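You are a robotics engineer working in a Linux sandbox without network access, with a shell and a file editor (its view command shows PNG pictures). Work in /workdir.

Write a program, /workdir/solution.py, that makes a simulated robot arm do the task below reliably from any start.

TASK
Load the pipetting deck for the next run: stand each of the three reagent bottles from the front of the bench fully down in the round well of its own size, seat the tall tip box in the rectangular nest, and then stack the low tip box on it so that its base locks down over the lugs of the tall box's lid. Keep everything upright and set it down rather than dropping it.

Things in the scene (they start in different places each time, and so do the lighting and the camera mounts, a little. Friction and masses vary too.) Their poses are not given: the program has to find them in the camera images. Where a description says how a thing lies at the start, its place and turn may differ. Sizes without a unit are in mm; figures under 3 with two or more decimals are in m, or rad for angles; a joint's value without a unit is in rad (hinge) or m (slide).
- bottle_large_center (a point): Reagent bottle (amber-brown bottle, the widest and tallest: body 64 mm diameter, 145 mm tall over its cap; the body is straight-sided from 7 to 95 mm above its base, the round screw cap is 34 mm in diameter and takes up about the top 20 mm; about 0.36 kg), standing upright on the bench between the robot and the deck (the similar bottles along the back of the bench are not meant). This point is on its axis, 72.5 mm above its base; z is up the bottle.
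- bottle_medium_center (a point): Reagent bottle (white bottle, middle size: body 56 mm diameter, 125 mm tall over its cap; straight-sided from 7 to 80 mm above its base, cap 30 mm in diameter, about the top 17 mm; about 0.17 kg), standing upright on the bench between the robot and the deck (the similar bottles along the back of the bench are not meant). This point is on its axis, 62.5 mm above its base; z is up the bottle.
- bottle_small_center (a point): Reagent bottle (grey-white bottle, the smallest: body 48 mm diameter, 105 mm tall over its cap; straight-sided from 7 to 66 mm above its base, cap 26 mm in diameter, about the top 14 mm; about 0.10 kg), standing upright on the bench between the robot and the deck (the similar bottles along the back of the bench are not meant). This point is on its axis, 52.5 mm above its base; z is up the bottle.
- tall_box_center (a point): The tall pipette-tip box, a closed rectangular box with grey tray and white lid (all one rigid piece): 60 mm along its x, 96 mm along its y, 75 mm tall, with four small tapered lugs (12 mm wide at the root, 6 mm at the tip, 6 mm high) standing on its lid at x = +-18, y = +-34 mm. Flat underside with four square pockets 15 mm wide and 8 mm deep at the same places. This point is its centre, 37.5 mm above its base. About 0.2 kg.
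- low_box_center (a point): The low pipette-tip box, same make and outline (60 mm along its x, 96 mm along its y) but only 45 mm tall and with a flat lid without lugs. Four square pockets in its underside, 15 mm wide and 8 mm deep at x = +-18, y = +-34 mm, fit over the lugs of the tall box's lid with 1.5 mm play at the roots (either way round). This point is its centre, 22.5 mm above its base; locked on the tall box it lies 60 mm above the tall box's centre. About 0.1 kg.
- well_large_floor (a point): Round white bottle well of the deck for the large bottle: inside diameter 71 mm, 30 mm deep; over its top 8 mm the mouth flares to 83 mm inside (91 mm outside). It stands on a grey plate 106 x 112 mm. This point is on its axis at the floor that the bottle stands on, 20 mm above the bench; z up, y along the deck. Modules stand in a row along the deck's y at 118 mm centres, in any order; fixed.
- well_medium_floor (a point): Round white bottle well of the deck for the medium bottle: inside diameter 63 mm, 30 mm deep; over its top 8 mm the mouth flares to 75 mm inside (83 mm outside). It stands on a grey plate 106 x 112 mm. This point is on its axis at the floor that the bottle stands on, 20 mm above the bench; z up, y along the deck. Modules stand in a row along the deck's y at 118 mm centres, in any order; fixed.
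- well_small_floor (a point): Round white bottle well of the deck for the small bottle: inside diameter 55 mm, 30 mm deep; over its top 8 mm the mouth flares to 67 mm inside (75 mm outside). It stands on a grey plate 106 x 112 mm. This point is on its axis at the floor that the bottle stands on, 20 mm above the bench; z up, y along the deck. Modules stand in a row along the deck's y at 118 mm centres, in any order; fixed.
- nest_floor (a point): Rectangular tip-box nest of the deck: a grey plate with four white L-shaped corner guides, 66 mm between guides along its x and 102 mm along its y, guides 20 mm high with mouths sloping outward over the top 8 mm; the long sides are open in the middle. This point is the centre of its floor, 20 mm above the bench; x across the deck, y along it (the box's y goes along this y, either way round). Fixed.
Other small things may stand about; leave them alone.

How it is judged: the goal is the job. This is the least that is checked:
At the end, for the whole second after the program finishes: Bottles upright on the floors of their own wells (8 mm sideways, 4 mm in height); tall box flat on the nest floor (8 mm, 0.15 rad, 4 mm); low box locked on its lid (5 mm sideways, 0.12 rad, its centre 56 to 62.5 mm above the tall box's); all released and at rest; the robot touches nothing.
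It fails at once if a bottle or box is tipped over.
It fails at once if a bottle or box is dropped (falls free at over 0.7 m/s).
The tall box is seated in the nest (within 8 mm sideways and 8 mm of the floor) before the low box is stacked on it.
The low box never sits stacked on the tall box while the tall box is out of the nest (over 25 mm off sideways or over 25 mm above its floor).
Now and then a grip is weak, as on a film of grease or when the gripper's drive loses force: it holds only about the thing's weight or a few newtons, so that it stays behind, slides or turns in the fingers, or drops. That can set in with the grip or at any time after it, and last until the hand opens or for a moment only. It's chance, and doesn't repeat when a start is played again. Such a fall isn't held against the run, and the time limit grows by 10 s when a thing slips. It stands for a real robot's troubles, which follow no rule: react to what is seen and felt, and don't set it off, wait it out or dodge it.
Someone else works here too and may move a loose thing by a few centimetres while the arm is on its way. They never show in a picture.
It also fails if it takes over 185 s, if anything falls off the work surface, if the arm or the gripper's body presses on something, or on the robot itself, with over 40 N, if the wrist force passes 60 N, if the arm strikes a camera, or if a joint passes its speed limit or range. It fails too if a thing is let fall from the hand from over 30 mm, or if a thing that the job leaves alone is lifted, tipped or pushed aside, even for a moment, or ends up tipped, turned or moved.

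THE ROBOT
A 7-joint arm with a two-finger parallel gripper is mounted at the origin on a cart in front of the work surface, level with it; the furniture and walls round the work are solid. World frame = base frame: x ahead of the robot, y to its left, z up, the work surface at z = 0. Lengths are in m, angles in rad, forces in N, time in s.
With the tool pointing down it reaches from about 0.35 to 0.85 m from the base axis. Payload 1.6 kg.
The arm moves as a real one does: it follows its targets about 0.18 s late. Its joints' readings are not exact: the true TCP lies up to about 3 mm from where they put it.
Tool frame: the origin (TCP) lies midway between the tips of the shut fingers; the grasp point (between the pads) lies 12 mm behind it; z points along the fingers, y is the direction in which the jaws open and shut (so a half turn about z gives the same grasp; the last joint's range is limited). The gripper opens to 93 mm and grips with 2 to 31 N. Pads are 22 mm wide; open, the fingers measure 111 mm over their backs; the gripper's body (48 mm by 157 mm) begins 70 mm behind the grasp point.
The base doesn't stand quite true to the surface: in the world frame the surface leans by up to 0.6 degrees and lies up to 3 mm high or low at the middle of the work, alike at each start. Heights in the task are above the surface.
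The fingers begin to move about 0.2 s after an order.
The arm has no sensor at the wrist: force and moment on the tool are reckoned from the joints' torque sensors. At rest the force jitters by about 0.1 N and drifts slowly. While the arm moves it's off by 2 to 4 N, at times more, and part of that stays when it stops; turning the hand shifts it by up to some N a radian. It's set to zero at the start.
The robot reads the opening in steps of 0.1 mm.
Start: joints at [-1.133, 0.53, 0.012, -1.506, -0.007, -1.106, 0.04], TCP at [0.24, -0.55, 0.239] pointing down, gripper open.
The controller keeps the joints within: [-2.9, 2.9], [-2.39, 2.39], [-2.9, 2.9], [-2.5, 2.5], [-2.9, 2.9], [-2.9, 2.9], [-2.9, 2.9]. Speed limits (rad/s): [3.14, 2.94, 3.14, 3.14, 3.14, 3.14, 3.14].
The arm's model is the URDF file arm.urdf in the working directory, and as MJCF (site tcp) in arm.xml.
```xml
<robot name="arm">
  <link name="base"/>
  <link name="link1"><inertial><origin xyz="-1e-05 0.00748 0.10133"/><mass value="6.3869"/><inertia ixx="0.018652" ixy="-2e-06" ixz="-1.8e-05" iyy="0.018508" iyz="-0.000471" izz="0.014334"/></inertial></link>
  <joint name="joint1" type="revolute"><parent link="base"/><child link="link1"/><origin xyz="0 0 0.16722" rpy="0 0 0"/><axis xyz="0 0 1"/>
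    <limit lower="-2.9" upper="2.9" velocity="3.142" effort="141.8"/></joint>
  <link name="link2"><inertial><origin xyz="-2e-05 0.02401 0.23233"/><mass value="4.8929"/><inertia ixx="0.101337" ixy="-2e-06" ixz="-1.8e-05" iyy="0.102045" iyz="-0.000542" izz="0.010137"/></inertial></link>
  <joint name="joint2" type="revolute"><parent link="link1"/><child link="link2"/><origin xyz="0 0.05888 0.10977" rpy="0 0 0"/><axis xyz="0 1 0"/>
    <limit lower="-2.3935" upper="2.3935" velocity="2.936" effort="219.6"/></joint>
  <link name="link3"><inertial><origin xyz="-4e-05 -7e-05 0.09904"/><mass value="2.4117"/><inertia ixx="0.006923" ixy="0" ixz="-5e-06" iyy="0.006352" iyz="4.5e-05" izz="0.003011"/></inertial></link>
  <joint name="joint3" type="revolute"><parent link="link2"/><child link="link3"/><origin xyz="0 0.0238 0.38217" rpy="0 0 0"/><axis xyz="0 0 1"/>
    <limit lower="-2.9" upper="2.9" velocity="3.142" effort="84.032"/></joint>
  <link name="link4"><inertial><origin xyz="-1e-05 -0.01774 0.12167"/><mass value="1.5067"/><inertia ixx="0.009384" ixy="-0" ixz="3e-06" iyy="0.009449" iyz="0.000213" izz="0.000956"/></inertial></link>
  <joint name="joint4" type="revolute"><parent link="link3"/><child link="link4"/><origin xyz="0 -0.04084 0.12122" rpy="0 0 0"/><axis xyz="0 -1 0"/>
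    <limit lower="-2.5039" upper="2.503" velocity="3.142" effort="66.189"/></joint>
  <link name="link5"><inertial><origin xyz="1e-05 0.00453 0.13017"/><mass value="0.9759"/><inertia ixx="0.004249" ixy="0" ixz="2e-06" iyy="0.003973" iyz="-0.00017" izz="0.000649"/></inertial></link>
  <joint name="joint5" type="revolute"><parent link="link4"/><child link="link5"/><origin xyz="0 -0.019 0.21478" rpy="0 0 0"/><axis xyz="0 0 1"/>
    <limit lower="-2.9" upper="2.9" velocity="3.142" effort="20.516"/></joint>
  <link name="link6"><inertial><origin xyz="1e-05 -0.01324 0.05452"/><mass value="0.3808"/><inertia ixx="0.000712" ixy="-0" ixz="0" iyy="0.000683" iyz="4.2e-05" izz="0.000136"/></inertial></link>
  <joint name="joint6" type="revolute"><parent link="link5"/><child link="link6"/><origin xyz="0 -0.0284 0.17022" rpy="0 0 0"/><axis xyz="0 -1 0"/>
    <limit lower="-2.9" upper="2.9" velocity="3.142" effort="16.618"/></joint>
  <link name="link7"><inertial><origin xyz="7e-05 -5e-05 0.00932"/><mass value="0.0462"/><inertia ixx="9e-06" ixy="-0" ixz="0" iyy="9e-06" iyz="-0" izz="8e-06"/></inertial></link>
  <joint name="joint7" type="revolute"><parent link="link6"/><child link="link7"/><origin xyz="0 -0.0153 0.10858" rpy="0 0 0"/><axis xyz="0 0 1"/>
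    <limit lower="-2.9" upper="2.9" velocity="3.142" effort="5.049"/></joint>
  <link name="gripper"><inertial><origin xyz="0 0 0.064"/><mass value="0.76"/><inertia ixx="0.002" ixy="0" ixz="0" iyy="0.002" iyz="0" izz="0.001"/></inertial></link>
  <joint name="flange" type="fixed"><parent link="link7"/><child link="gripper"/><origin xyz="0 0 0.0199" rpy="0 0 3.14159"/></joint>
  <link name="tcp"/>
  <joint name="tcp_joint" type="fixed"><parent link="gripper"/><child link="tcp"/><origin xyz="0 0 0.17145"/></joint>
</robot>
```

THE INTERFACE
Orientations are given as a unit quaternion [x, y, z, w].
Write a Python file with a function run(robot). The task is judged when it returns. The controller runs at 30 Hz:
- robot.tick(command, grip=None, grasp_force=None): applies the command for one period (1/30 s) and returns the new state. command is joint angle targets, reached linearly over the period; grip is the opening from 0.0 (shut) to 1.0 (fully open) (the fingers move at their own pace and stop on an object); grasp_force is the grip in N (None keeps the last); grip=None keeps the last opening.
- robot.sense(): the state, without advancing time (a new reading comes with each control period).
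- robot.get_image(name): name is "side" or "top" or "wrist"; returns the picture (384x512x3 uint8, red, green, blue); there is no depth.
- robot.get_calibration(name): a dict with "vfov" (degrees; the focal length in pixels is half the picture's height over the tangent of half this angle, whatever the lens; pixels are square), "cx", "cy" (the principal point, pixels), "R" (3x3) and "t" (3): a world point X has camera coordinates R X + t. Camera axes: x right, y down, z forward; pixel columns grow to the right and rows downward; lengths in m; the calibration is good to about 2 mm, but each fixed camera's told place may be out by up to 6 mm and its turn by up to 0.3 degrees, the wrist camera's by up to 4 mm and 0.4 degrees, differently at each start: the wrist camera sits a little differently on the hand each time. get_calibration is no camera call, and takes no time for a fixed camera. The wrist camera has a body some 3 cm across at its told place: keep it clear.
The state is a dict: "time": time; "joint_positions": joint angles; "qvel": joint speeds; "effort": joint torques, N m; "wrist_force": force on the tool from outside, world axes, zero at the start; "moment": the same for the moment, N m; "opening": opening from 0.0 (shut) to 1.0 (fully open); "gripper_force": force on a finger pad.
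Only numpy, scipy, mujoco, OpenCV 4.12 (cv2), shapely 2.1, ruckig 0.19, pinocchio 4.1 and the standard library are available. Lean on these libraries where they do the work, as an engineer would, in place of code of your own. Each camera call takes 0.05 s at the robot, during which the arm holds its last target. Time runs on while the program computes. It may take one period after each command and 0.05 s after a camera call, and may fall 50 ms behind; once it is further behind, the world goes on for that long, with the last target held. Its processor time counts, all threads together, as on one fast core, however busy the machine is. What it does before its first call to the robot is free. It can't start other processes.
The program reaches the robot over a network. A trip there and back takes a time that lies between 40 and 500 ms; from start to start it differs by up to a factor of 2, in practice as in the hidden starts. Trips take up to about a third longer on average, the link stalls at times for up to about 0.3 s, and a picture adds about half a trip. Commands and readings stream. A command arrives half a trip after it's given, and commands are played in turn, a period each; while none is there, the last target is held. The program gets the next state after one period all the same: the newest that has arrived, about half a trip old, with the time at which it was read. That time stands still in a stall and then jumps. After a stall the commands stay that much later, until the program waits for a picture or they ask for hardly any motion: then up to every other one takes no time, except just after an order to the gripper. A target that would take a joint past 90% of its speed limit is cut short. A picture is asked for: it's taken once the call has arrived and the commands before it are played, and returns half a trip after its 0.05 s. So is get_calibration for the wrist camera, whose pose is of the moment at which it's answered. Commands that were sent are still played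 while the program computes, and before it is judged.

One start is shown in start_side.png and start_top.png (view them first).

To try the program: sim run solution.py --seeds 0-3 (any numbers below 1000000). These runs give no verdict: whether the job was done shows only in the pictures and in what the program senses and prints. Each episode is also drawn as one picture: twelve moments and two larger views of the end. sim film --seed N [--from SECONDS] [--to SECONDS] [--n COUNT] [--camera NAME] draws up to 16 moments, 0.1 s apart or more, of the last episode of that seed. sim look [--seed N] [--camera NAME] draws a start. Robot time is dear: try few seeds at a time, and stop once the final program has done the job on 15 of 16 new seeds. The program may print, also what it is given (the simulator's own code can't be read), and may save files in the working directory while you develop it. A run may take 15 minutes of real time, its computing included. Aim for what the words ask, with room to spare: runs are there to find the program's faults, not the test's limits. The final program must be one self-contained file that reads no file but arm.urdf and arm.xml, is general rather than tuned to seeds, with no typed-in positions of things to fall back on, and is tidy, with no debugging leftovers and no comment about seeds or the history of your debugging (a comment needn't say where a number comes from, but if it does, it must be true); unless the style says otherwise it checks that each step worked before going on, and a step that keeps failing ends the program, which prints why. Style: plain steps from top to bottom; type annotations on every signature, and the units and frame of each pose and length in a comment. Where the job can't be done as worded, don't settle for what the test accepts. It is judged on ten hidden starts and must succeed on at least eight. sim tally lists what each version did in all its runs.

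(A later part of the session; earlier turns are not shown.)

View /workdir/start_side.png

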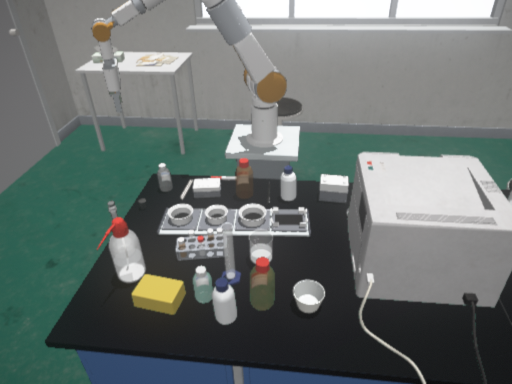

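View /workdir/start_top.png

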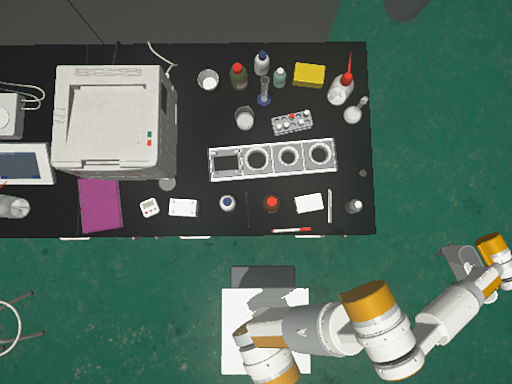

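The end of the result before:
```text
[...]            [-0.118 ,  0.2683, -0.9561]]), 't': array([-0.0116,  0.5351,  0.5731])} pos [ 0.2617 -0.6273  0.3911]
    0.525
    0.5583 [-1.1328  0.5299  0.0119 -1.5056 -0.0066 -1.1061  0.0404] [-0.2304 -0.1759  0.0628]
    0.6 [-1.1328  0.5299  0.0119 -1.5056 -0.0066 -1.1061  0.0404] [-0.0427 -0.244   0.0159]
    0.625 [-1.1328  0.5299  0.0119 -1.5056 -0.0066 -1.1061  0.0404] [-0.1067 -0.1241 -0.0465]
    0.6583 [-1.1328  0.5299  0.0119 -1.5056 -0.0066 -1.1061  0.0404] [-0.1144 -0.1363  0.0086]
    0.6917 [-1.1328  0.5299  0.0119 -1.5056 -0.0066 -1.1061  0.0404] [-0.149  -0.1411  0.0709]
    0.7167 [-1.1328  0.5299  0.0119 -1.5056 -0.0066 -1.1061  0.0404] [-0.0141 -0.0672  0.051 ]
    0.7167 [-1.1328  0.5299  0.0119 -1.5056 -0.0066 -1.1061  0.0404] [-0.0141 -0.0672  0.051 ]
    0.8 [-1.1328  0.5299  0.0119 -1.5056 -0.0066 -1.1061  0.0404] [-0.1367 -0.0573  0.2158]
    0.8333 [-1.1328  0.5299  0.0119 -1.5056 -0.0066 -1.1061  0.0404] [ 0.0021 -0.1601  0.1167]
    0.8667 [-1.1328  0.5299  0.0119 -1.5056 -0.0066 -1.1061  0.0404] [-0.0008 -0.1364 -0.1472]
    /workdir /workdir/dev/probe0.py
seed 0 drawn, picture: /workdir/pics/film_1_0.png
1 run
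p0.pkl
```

```bash
cd /workdir; cat > dev/k.py <<'E'
import numpy as np, mujoco, pickle
np.set_printoptions(precision=4,suppress=True)
m=mujoco.MjModel.from_xml_path('arm.xml'); d=mujoco.MjData(m)
o=pickle.load(open('data/p0.pkl','rb'))
d.qpos[:]=o['s']['joint_positions']; mujoco.mj_forward(m,d)
p=d.site_xpos[0]; R=d.site_xmat[0].reshape(3,3); print(p,R); print(d.xpos)
c=o['wrist'][1]; C=-c['R'].T@c['t']; print('cam in tool',R.T@(C-p)); print(R.T@c['R'].T)
c=o['top'][1]; f=192/np.tan(np.radians(c['vfov']/2))
def bp(u,v,z):
    C=-c['R'].T@c['t']; r=c['R'].T@np.array([(u-c['cx'])/f,(v-c['cy'])/f,1]); return C+r*(z-C[2])/r[2]
for n,u,v,z in [('benchFR',565,478,0),('benchBR',552,50,0),('deckL',205,290,.02),('deckR',485,318,.02),('printer',125,200,0.0),('printerTop',95,200,.25),('printerFront',85,345,.25),('timer',60,404,.02),('blue',148,400,.125),('low',530,390,.045),('cyl',322,178,0),('beaker',278,220,0),('rack',385,230,.03)]:
    print(n,bp(120+u/2.2,20+v/2.2,z))
E
python dev/k.py
```

View /workdir/pics/film_1_0.png

```text
[ 0.2397 -0.5501  0.2385] [[ 0.3993 -0.9168  0.0001]
 [-0.9168 -0.3993  0.0001]
 [-0.     -0.0001 -1.    ]]
[[ 0.      0.      0.    ]
 [ 0.      0.      0.1672]
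 [ 0.0533  0.025   0.277 ]
 [ 0.1568 -0.1399  0.6067]
 [ 0.146  -0.2131  0.7111]
 [ 0.2126 -0.3941  0.6147]
 [ 0.2534 -0.5434  0.5385]
 [ 0.2396 -0.5501  0.4299]
 [ 0.2396 -0.5501  0.41  ]]
cam in tool [ 0.0796  0.0106 -0.1526]
[[ 0.0011 -0.9561 -0.2931]
 [ 1.      0.0008  0.0011]
 [-0.0008 -0.2931  0.9561]]
benchFR [ 0.3438 -0.4191  0.    ]
benchBR [ 1.107  -0.4215  0.    ]
deckL [0.6626 0.1941 0.02  ]
deckR [ 0.6148 -0.2854  0.02  ]
printer [0.8282 0.3407 0.    ]
printerTop [0.748  0.3267 0.25  ]
printerFront [0.536  0.3343 0.25  ]
timer [0.466  0.4366 0.02  ]
blue [0.4662 0.2672 0.125 ]
low [ 0.4896 -0.3517  0.045 ]
cyl [ 0.8686 -0.0074  0.    ]
beaker [0.7922 0.0701 0.    ]
rack [ 0.7659 -0.115   0.03  ]
```

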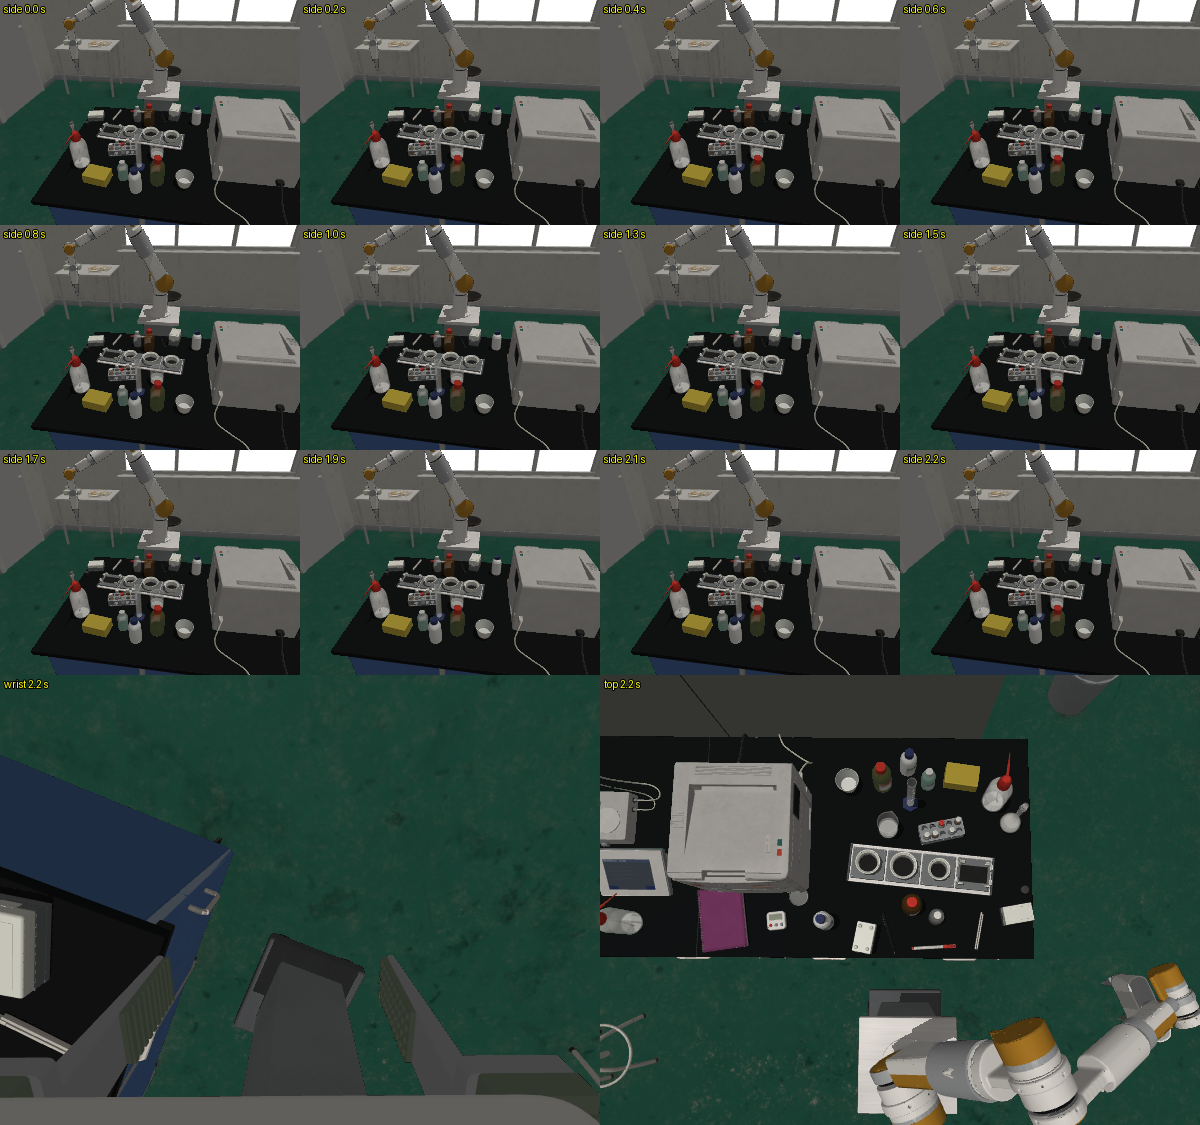

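```bash
cd /workdir; cat > dev/probe1.py <<'E'
import numpy as np, pickle, time, mujoco
from scipy.spatial.transform import Rotation as Rot
m=mujoco.MjModel.from_xml_path('arm.xml'); d=mujoco.MjData(m)
def fk(q):
    d.qpos[:]=q; mujoco.mj_kinematics(m,d); mujoco.mj_comPos(m,d)
    return d.site_xpos[0].copy(), d.site_xmat[0].reshape(3,3).copy()
def Rd(y): return np.array([[np.cos(y),np.sin(y),0],[np.sin(y),-np.cos(y),0],[0,0,-1]])
def ik(p,yaw,q):
    q=q.copy(); R=Rd(yaw); J=np.zeros((6,7))
    for i in range(20):
        a,B=fk(q); e=np.r_[p-a,Rot.from_matrix(R@B.T).as_rotvec()]
        if np.abs(e).max()<1e-6: break
        mujoco.mj_jacSite(m,d,J[:3],J[3:],0); k=[0,1,3,4,5,6]
        q[k]+=np.linalg.solve(J[:,k],e)
    return q
def run(robot):
    np.set_printoptions(precision=4,suppress=True)
    s=robot.sense(); q=np.array(s['joint_positions']); p,R=fk(q); cur=np.r_[p,np.arctan2(R[1,0],R[0,0])]
    out={'views':[],'log':[]}
    for n in ['side','top']: out[n]=(robot.get_image(n),robot.get_calibration(n))
    def snap():
        im=robot.get_image('wrist'); c=robot.get_calibration('wrist'); s=robot.tick(q); out['views'].append((im,c,s,cur.copy()))
    snap()
    for g in [(.42,-.3,.2,0),(.42,-.1,.2,0),(.42,.1,.2,0),(.44,.22,.2,-.6),(.60,-.04,.22,0),(.62,.08,.18,0),(.63,-.04,.18,1.57),(.63,-.04,.18,0),(.63,-.04,.18,-1.57),(.61,-.16,.18,0),(.62,-.2,.12,0)]:
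        g=np.array(g); T=max(1.0,np.linalg.norm(g[:3]-cur[:3])/.22,abs(g[3]-cur[3])/1.0); n=int(T*30); a=cur.copy()
        for i in range(1,n+16):
            u=min(1,i/n); u=u**3*(10-15*u+6*u*u); cur=a+(g-a)*u; q=ik(cur[:3],cur[3],q); s=robot.tick(q); out['log'].append((q.copy(),s))
        snap(); print(g,fk(s['joint_positions'])[0]-g[:3],s['wrist_force'],s['time'])
    pickle.dump(out,open(f'data/p1_{int(time.time()*1000)}.pkl','wb'))
E
sim run dev/probe1.py --seeds 0-1; ls data; python -c "
import pickle,glob,cv2,numpy as np
for k,f in enumerate(sorted(glob.glob('data/p1_*'))):
    o=pickle.load(open(f,'rb')); v=[x[0][...,::-1] for x in o['views']]
    cv2.imwrite(f'm{k}.png',np.vstack([np.hstack(v[i:i+4]) for i in (0,4,8)]))
"
```

View /workdir/m0.png

View /workdir/m1.png

```text
seed 0: ran (24.54 s)
  peaks (forces smoothed over 0.04 s; joint_speed as a share of its limit): {'wrist_N': 0.84, 'joint_speed': 0.65}
  printed:
    [ 0.42 -0.3   0.2   0.  ] [-0.0005 -0.0008  0.0001] [-7.6463 -2.0046 -1.6386] 2.4583
    [ 0.42 -0.1   0.2   0.  ] [-0.0001 -0.0007  0.0001] [-6.6866 -2.657  -0.093 ] 4.225
    [0.42 0.1  0.2  0.  ] [-0.     -0.0008  0.    ] [-5.9003 -3.2611 -1.1185] 6.0
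    [ 0.44  0.22  0.2  -0.6 ] [-0.     -0.0004 -0.0001] [-2.1422 -0.9407 -1.6202] 7.7667
    [ 0.6  -0.04  0.22  0.  ] [-0.0001  0.0007  0.0005] [-7.1963 -2.6881 -0.5208] 9.9083
    [0.62 0.08 0.18 0.  ] [ 0.0001 -0.0007  0.0004] [-7.7227 -2.8738 -1.263 ] 11.6833
    [ 0.63 -0.04  0.18  1.57] [0.0001 0.0003 0.    ] [-4.6153 -8.1654 -0.7239] 14.0333
    [ 0.63 -0.04  0.18  0.  ] [-0. -0. -0.] [-7.0563  0.5372 -0.6538] 16.375
    [ 0.63 -0.04  0.18 -1.57] [-0. -0. -0.] [ 1.6043 -0.2226 -0.1714] 18.7833
    [ 0.61 -0.16  0.18  0.  ] [0.     0.0001 0.0001] [-6.3363 -0.1057 -0.2709] 21.1167
    [ 0.62 -0.2   0.12  0.  ] [-0.0001  0.0002  0.0001] [-5.5795 -0.4044  0.0025] 22.8833
seed 1: ran (25.32 s)
  peaks (forces smoothed over 0.04 s; joint_speed as a share of its limit): {'wrist_N': 0.85, 'joint_speed': 0.65}
  printed:
    [ 0.42 -0.3   0.2   0.  ] [-0.0005 -0.0008  0.0001] [ 0.6359  4.627  -0.4429] 2.55
    [ 0.42 -0.1   0.2   0.  ] [-0.0001 -0.0007  0.0001] [ 1.2371  4.0962 -1.1857] 4.4
    [0.42 0.1  0.2  0.  ] [-0.     -0.0008  0.    ] [ 0.0742  4.0019 -0.2652] 6.2333
    [ 0.44  0.22  0.2  -0.6 ] [-0.0001 -0.0004 -0.0001] [2.6382 0.8088 1.0526] 8.075
    [ 0.6  -0.04  0.22  0.  ] [-0.0002  0.0009  0.0004] [ 1.4233  4.8184 -1.1213] 10.2667
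    [0.62 0.08 0.18 0.  ] [ 0.0001 -0.0009  0.0004] [ 1.5794  1.9707 -0.5927] 12.125
    [ 0.63 -0.04  0.18  1.57] [0.0001 0.0005 0.    ] [-3.15    9.2965 -0.3177] 14.525
    [ 0.63 -0.04  0.18  0.  ] [ 0.      0.0001 -0.    ] [0.8651 6.2191 0.6227] 16.9333
    [ 0.63 -0.04  0.18 -1.57] [ 0. -0. -0.] [-0.3097 -0.5473  0.0535] 19.325
    [ 0.61 -0.16  0.18  0.  ] [-0.     -0.      0.0001] [1.6579 6.1895 0.896 ] 21.725
    [ 0.62 -0.2   0.12  0.  ] [0.0002 0.0002 0.0007] [2.2523 5.8707 1.2319] 23.575
seed 0 drawn, picture: /workdir/pics/film_3_0.png
seed 1 drawn, picture: /workdir/pics/film_3_1.png
2 run
p0.pkl
p1_1799222354374.pkl
p1_1799222355212.pkl
```

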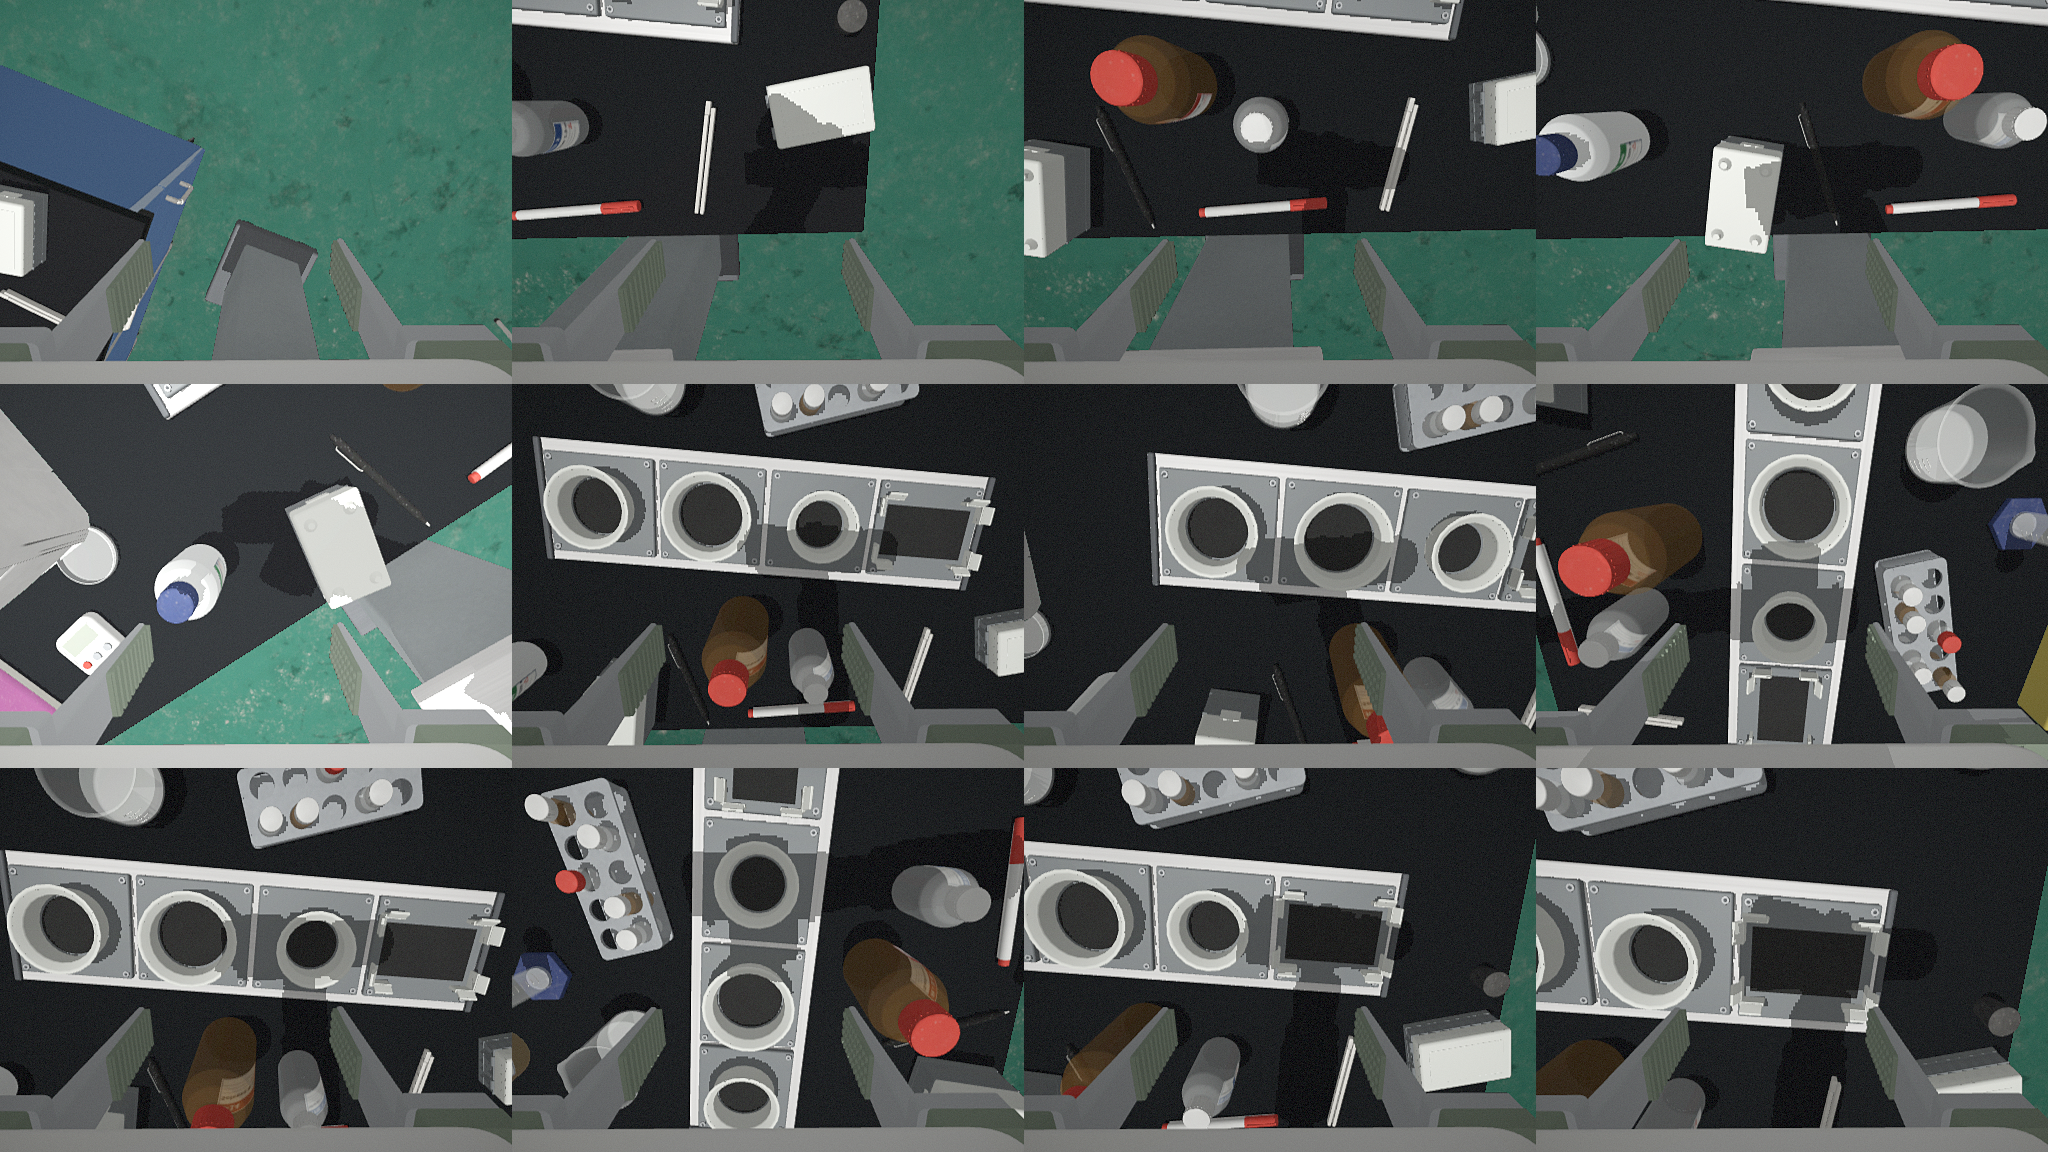

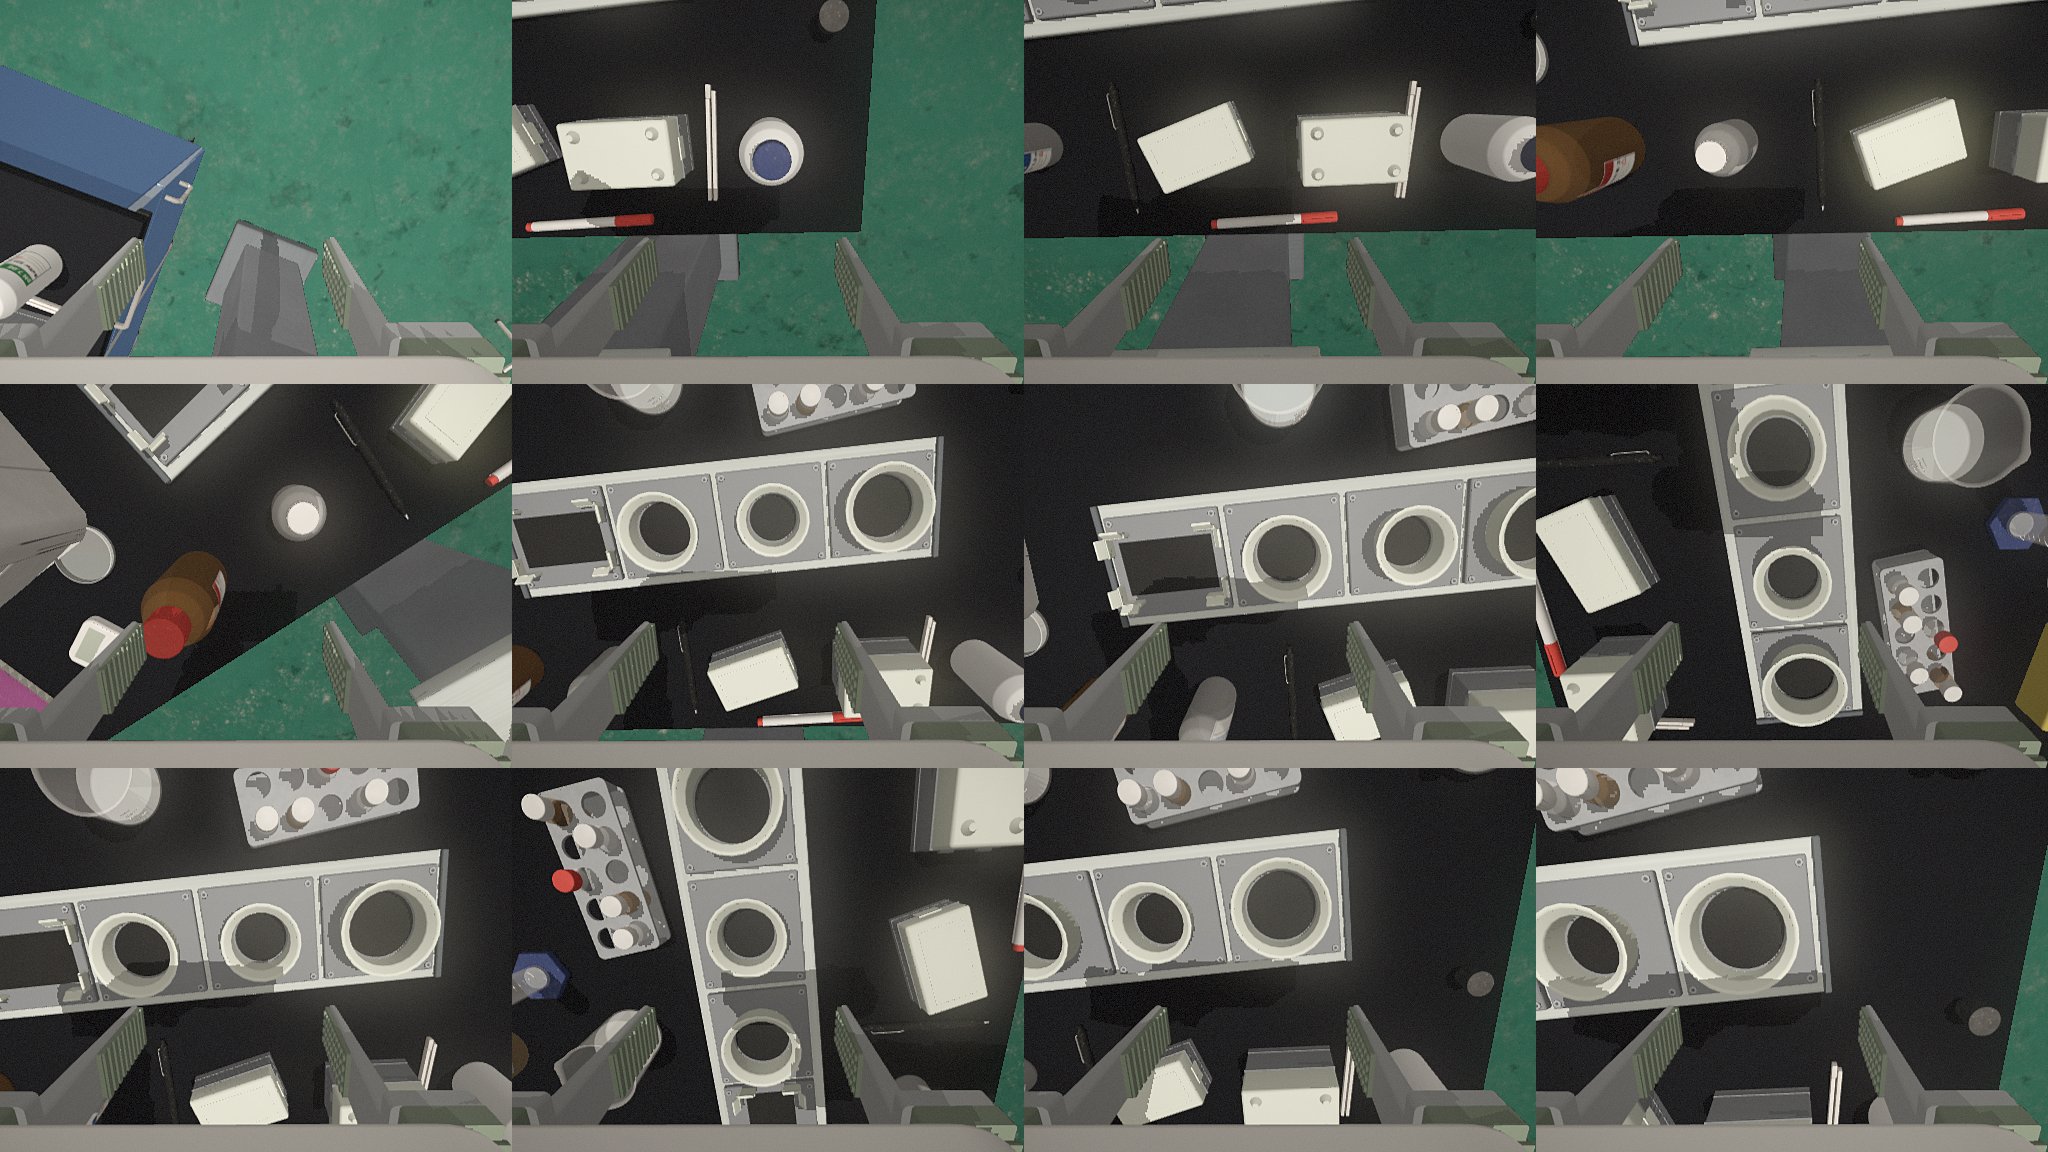

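```bash
cd /workdir; cat > dev/z.py <<'E'
import pickle,glob,cv2,numpy as np
np.set_printoptions(precision=4,suppress=True)
O=[pickle.load(open(f,'rb')) for f in sorted(glob.glob('data/p1_*'))]
def z(k,i,x,y,w=200,h=150): return cv2.resize(O[k]['views'][i][0][y:y+h,x:x+w,::-1],None,fx=4,fy=4,interpolation=cv2.INTER_CUBIC)
cv2.imwrite('m.png',np.vstack([np.hstack([z(0,11,180,110),z(0,9,150,50)]),np.hstack([z(1,1,20,70),z(1,3,310,70)]),np.hstack([z(0,3,130,115),z(0,2,120,50)])]))
for o in O:
    for n in ['top','side']: print({k:v for k,v in o[n][1].items() if k not in 'Rt'})
    print({k:v for k,v in o['views'][0][1].items() if k not in 'Rt'})
E
python dev/z.py
```

View /workdir/m.png

```text
{'vfov': 55.05866552423921, 'cx': 256.91350877548876, 'cy': 184.84405066110935}
{'vfov': 52.83711934195434, 'cx': 256.3285557717559, 'cy': 186.98730249579916}
{'vfov': 62.26205146737311, 'cx': 261.57477782123397, 'cy': 190.83979006670654}
{'vfov': 55.05866552423921, 'cx': 256.91350877548876, 'cy': 184.84405066110935}
{'vfov': 52.83711934195434, 'cx': 256.3285557717559, 'cy': 186.98730249579916}
{'vfov': 62.26205146737311, 'cx': 261.57477782123397, 'cy': 190.83979006670654}
```

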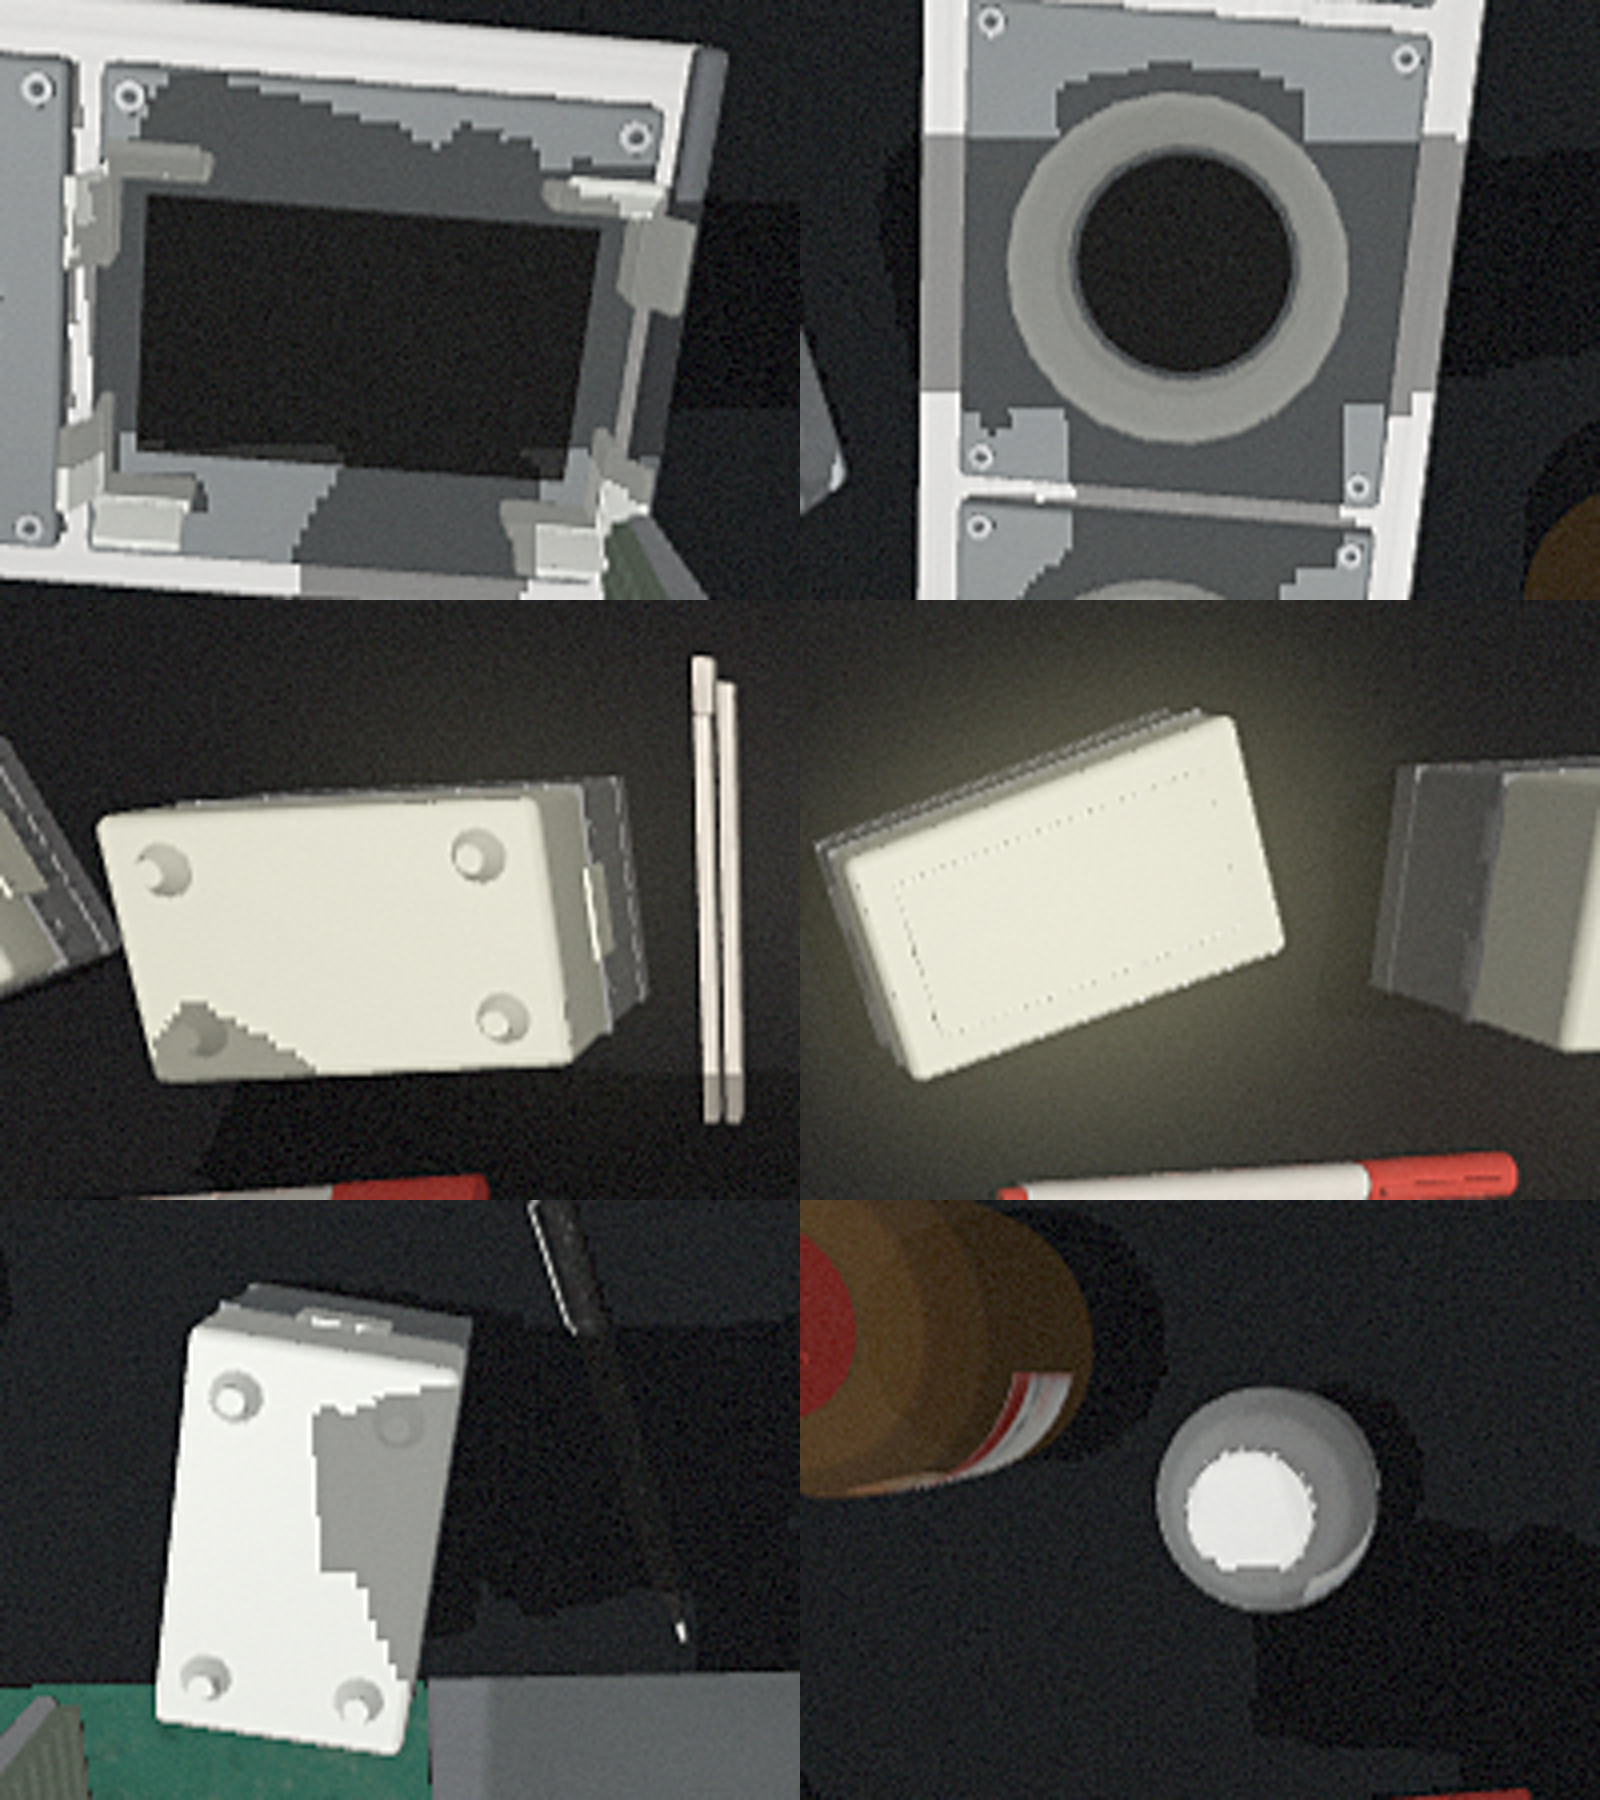

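```bash
cd /workdir; cat > dev/cal.py <<'E'
import pickle,glob,cv2,numpy as np,mujoco,sys
from scipy.optimize import least_squares
from scipy.spatial.transform import Rotation as Rot
from scipy.ndimage import map_coordinates
np.set_printoptions(precision=4,suppress=True,linewidth=150)
m=mujoco.MjModel.from_xml_path('arm.xml'); d=mujoco.MjData(m)
def fk(q):
    d.qpos[:]=q; mujoco.mj_kinematics(m,d); T=np.eye(4); T[:3,3]=d.site_xpos[0]; T[:3,:3]=d.site_xmat[0].reshape(3,3); return T
O=[pickle.load(open(f,'rb')) for f in sorted(glob.glob('data/p1_*'))]
def campose(c):
    T=np.eye(4); T[:3,:3]=c['R'].T; T[:3,3]=-c['R'].T@c['t']; return T
for o in O:
    for im,c,s,cur in o['views'][:12:2]:
        H=np.linalg.inv(fk(s['joint_positions']))@campose(c); print(H[:3,3]*1000,Rot.from_matrix(H[:3,:3]).as_rotvec())
    print()
# straightness of long edges
def line(im,p0,p1,s=6):
    g=cv2.GaussianBlur(im.astype(np.float32).mean(2),(0,0),.8); p0=np.array(p0,float);p1=np.array(p1,float)
    t=np.linspace(0,1,120); P=p0+t[:,None]*(p1-p0); n=(p1-p0)[::-1]*[1,-1]; n/=np.linalg.norm(n); k=np.arange(-s,s,.1)
    Q=P[:,None]+k[:,None]*n; v=map_coordinates(g,[Q[...,1],Q[...,0]],order=3); e=k[np.abs(np.gradient(v,axis=1)).argmax(1)]
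    r=least_squares(lambda a:np.polyval(a,2*t-1)-e,[0,0,0],loss='cauchy',f_scale=.3); print(p0,p1,'sag px',r.x[0],'n',n,np.median(np.abs(r.fun)))
line(O[0]['views'][5][0],(30,53),(470,93))
line(O[1]['views'][5][0],(5,99),(420,53))
line(O[1]['views'][8][0],(5,127),(435,83))
line(O[0]['views'][2][0],(70,237),(505,229))
line(O[0]['views'][2][0],(10,7),(420,40))
line(O[0]['views'][9][0],(182,5),(180,355))
line(O[0]['top'][0],(5,41),(368,43))
line(O[0]['top'][0],(5,234),(374,238),4)
E
python dev/cal.py
```

```bash
cd /workdir; mkdir -p looks; for s in $(seq 100 123); do p=$(sim look --seed $s --camera top | sed 's/picture: //'); cp $p looks/top_$s.png; done; python -c "
import cv2,numpy as np
c=[cv2.resize(cv2.imread(f'looks/top_{i}.png')[95:250,110:400],None,fx=1.7,fy=1.7,interpolation=cv2.INTER_CUBIC) for i in range(100,124)]
cv2.imwrite('m.png',np.vstack([np.hstack(c[i:i+4]) for i in range(0,24,4)]))
"
```

View /workdir/m.png

```text
[  79.599    10.6427 -152.603 ] [-0.2342 -0.2327  1.5572]
[  79.5889   10.7026 -152.6062] [-0.2342 -0.2327  1.5573]
[  79.6219   10.6661 -152.5993] [-0.2342 -0.2327  1.5573]
[  79.598    10.7019 -152.6671] [-0.2341 -0.2326  1.5573]
[  79.6      10.6416 -152.6042] [-0.2342 -0.2327  1.5572]
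[  79.5985   10.643  -152.6058] [-0.2342 -0.2327  1.5572]

[  79.5989   10.6462 -152.609 ] [-0.2342 -0.2327  1.5572]
[  79.59     10.6967 -152.6126] [-0.2342 -0.2327  1.5573]
[  79.6221   10.673  -152.6034] [-0.2342 -0.2327  1.5573]
[  79.5978   10.7158 -152.6544] [-0.2342 -0.2326  1.5573]
[  79.6      10.6421 -152.608 ] [-0.2342 -0.2327  1.5572]
[  79.6087   10.6046 -152.6113] [-0.2342 -0.2327  1.5571]

[30. 53.] [470.  93.] sag px 0.00958618695171265 n [ 0.0905 -0.9959] 0.13197506306519458
[ 5. 99.] [420.  53.] sag px 0.02853388227268269 n [-0.1102 -0.9939] 0.1429997868905476
[  5. 127.] [435.  83.] sag px 0.02189764713402962 n [-0.1018 -0.9948] 0.11957894241713465
[ 70. 237.] [505. 229.] sag px -0.0032998770214684114 n [-0.0184 -0.9998] 0.19589135489287532
[10.  7.] [420.  40.] sag px 0.0033962661923889028 n [ 0.0802 -0.9968] 0.09931831914664013
[182.   5.] [180. 355.] sag px -0.09379010946121867 n [1.     0.0057] 0.14001240635474743
[ 5. 41.] [368.  43.] sag px -0.20869935610047968 n [ 0.0055 -1.    ] 0.2784297234681846
[  5. 234.] [374. 238.] sag px -0.02850365471221122 n [ 0.0108 -0.9999] 0.1934496899391673
```

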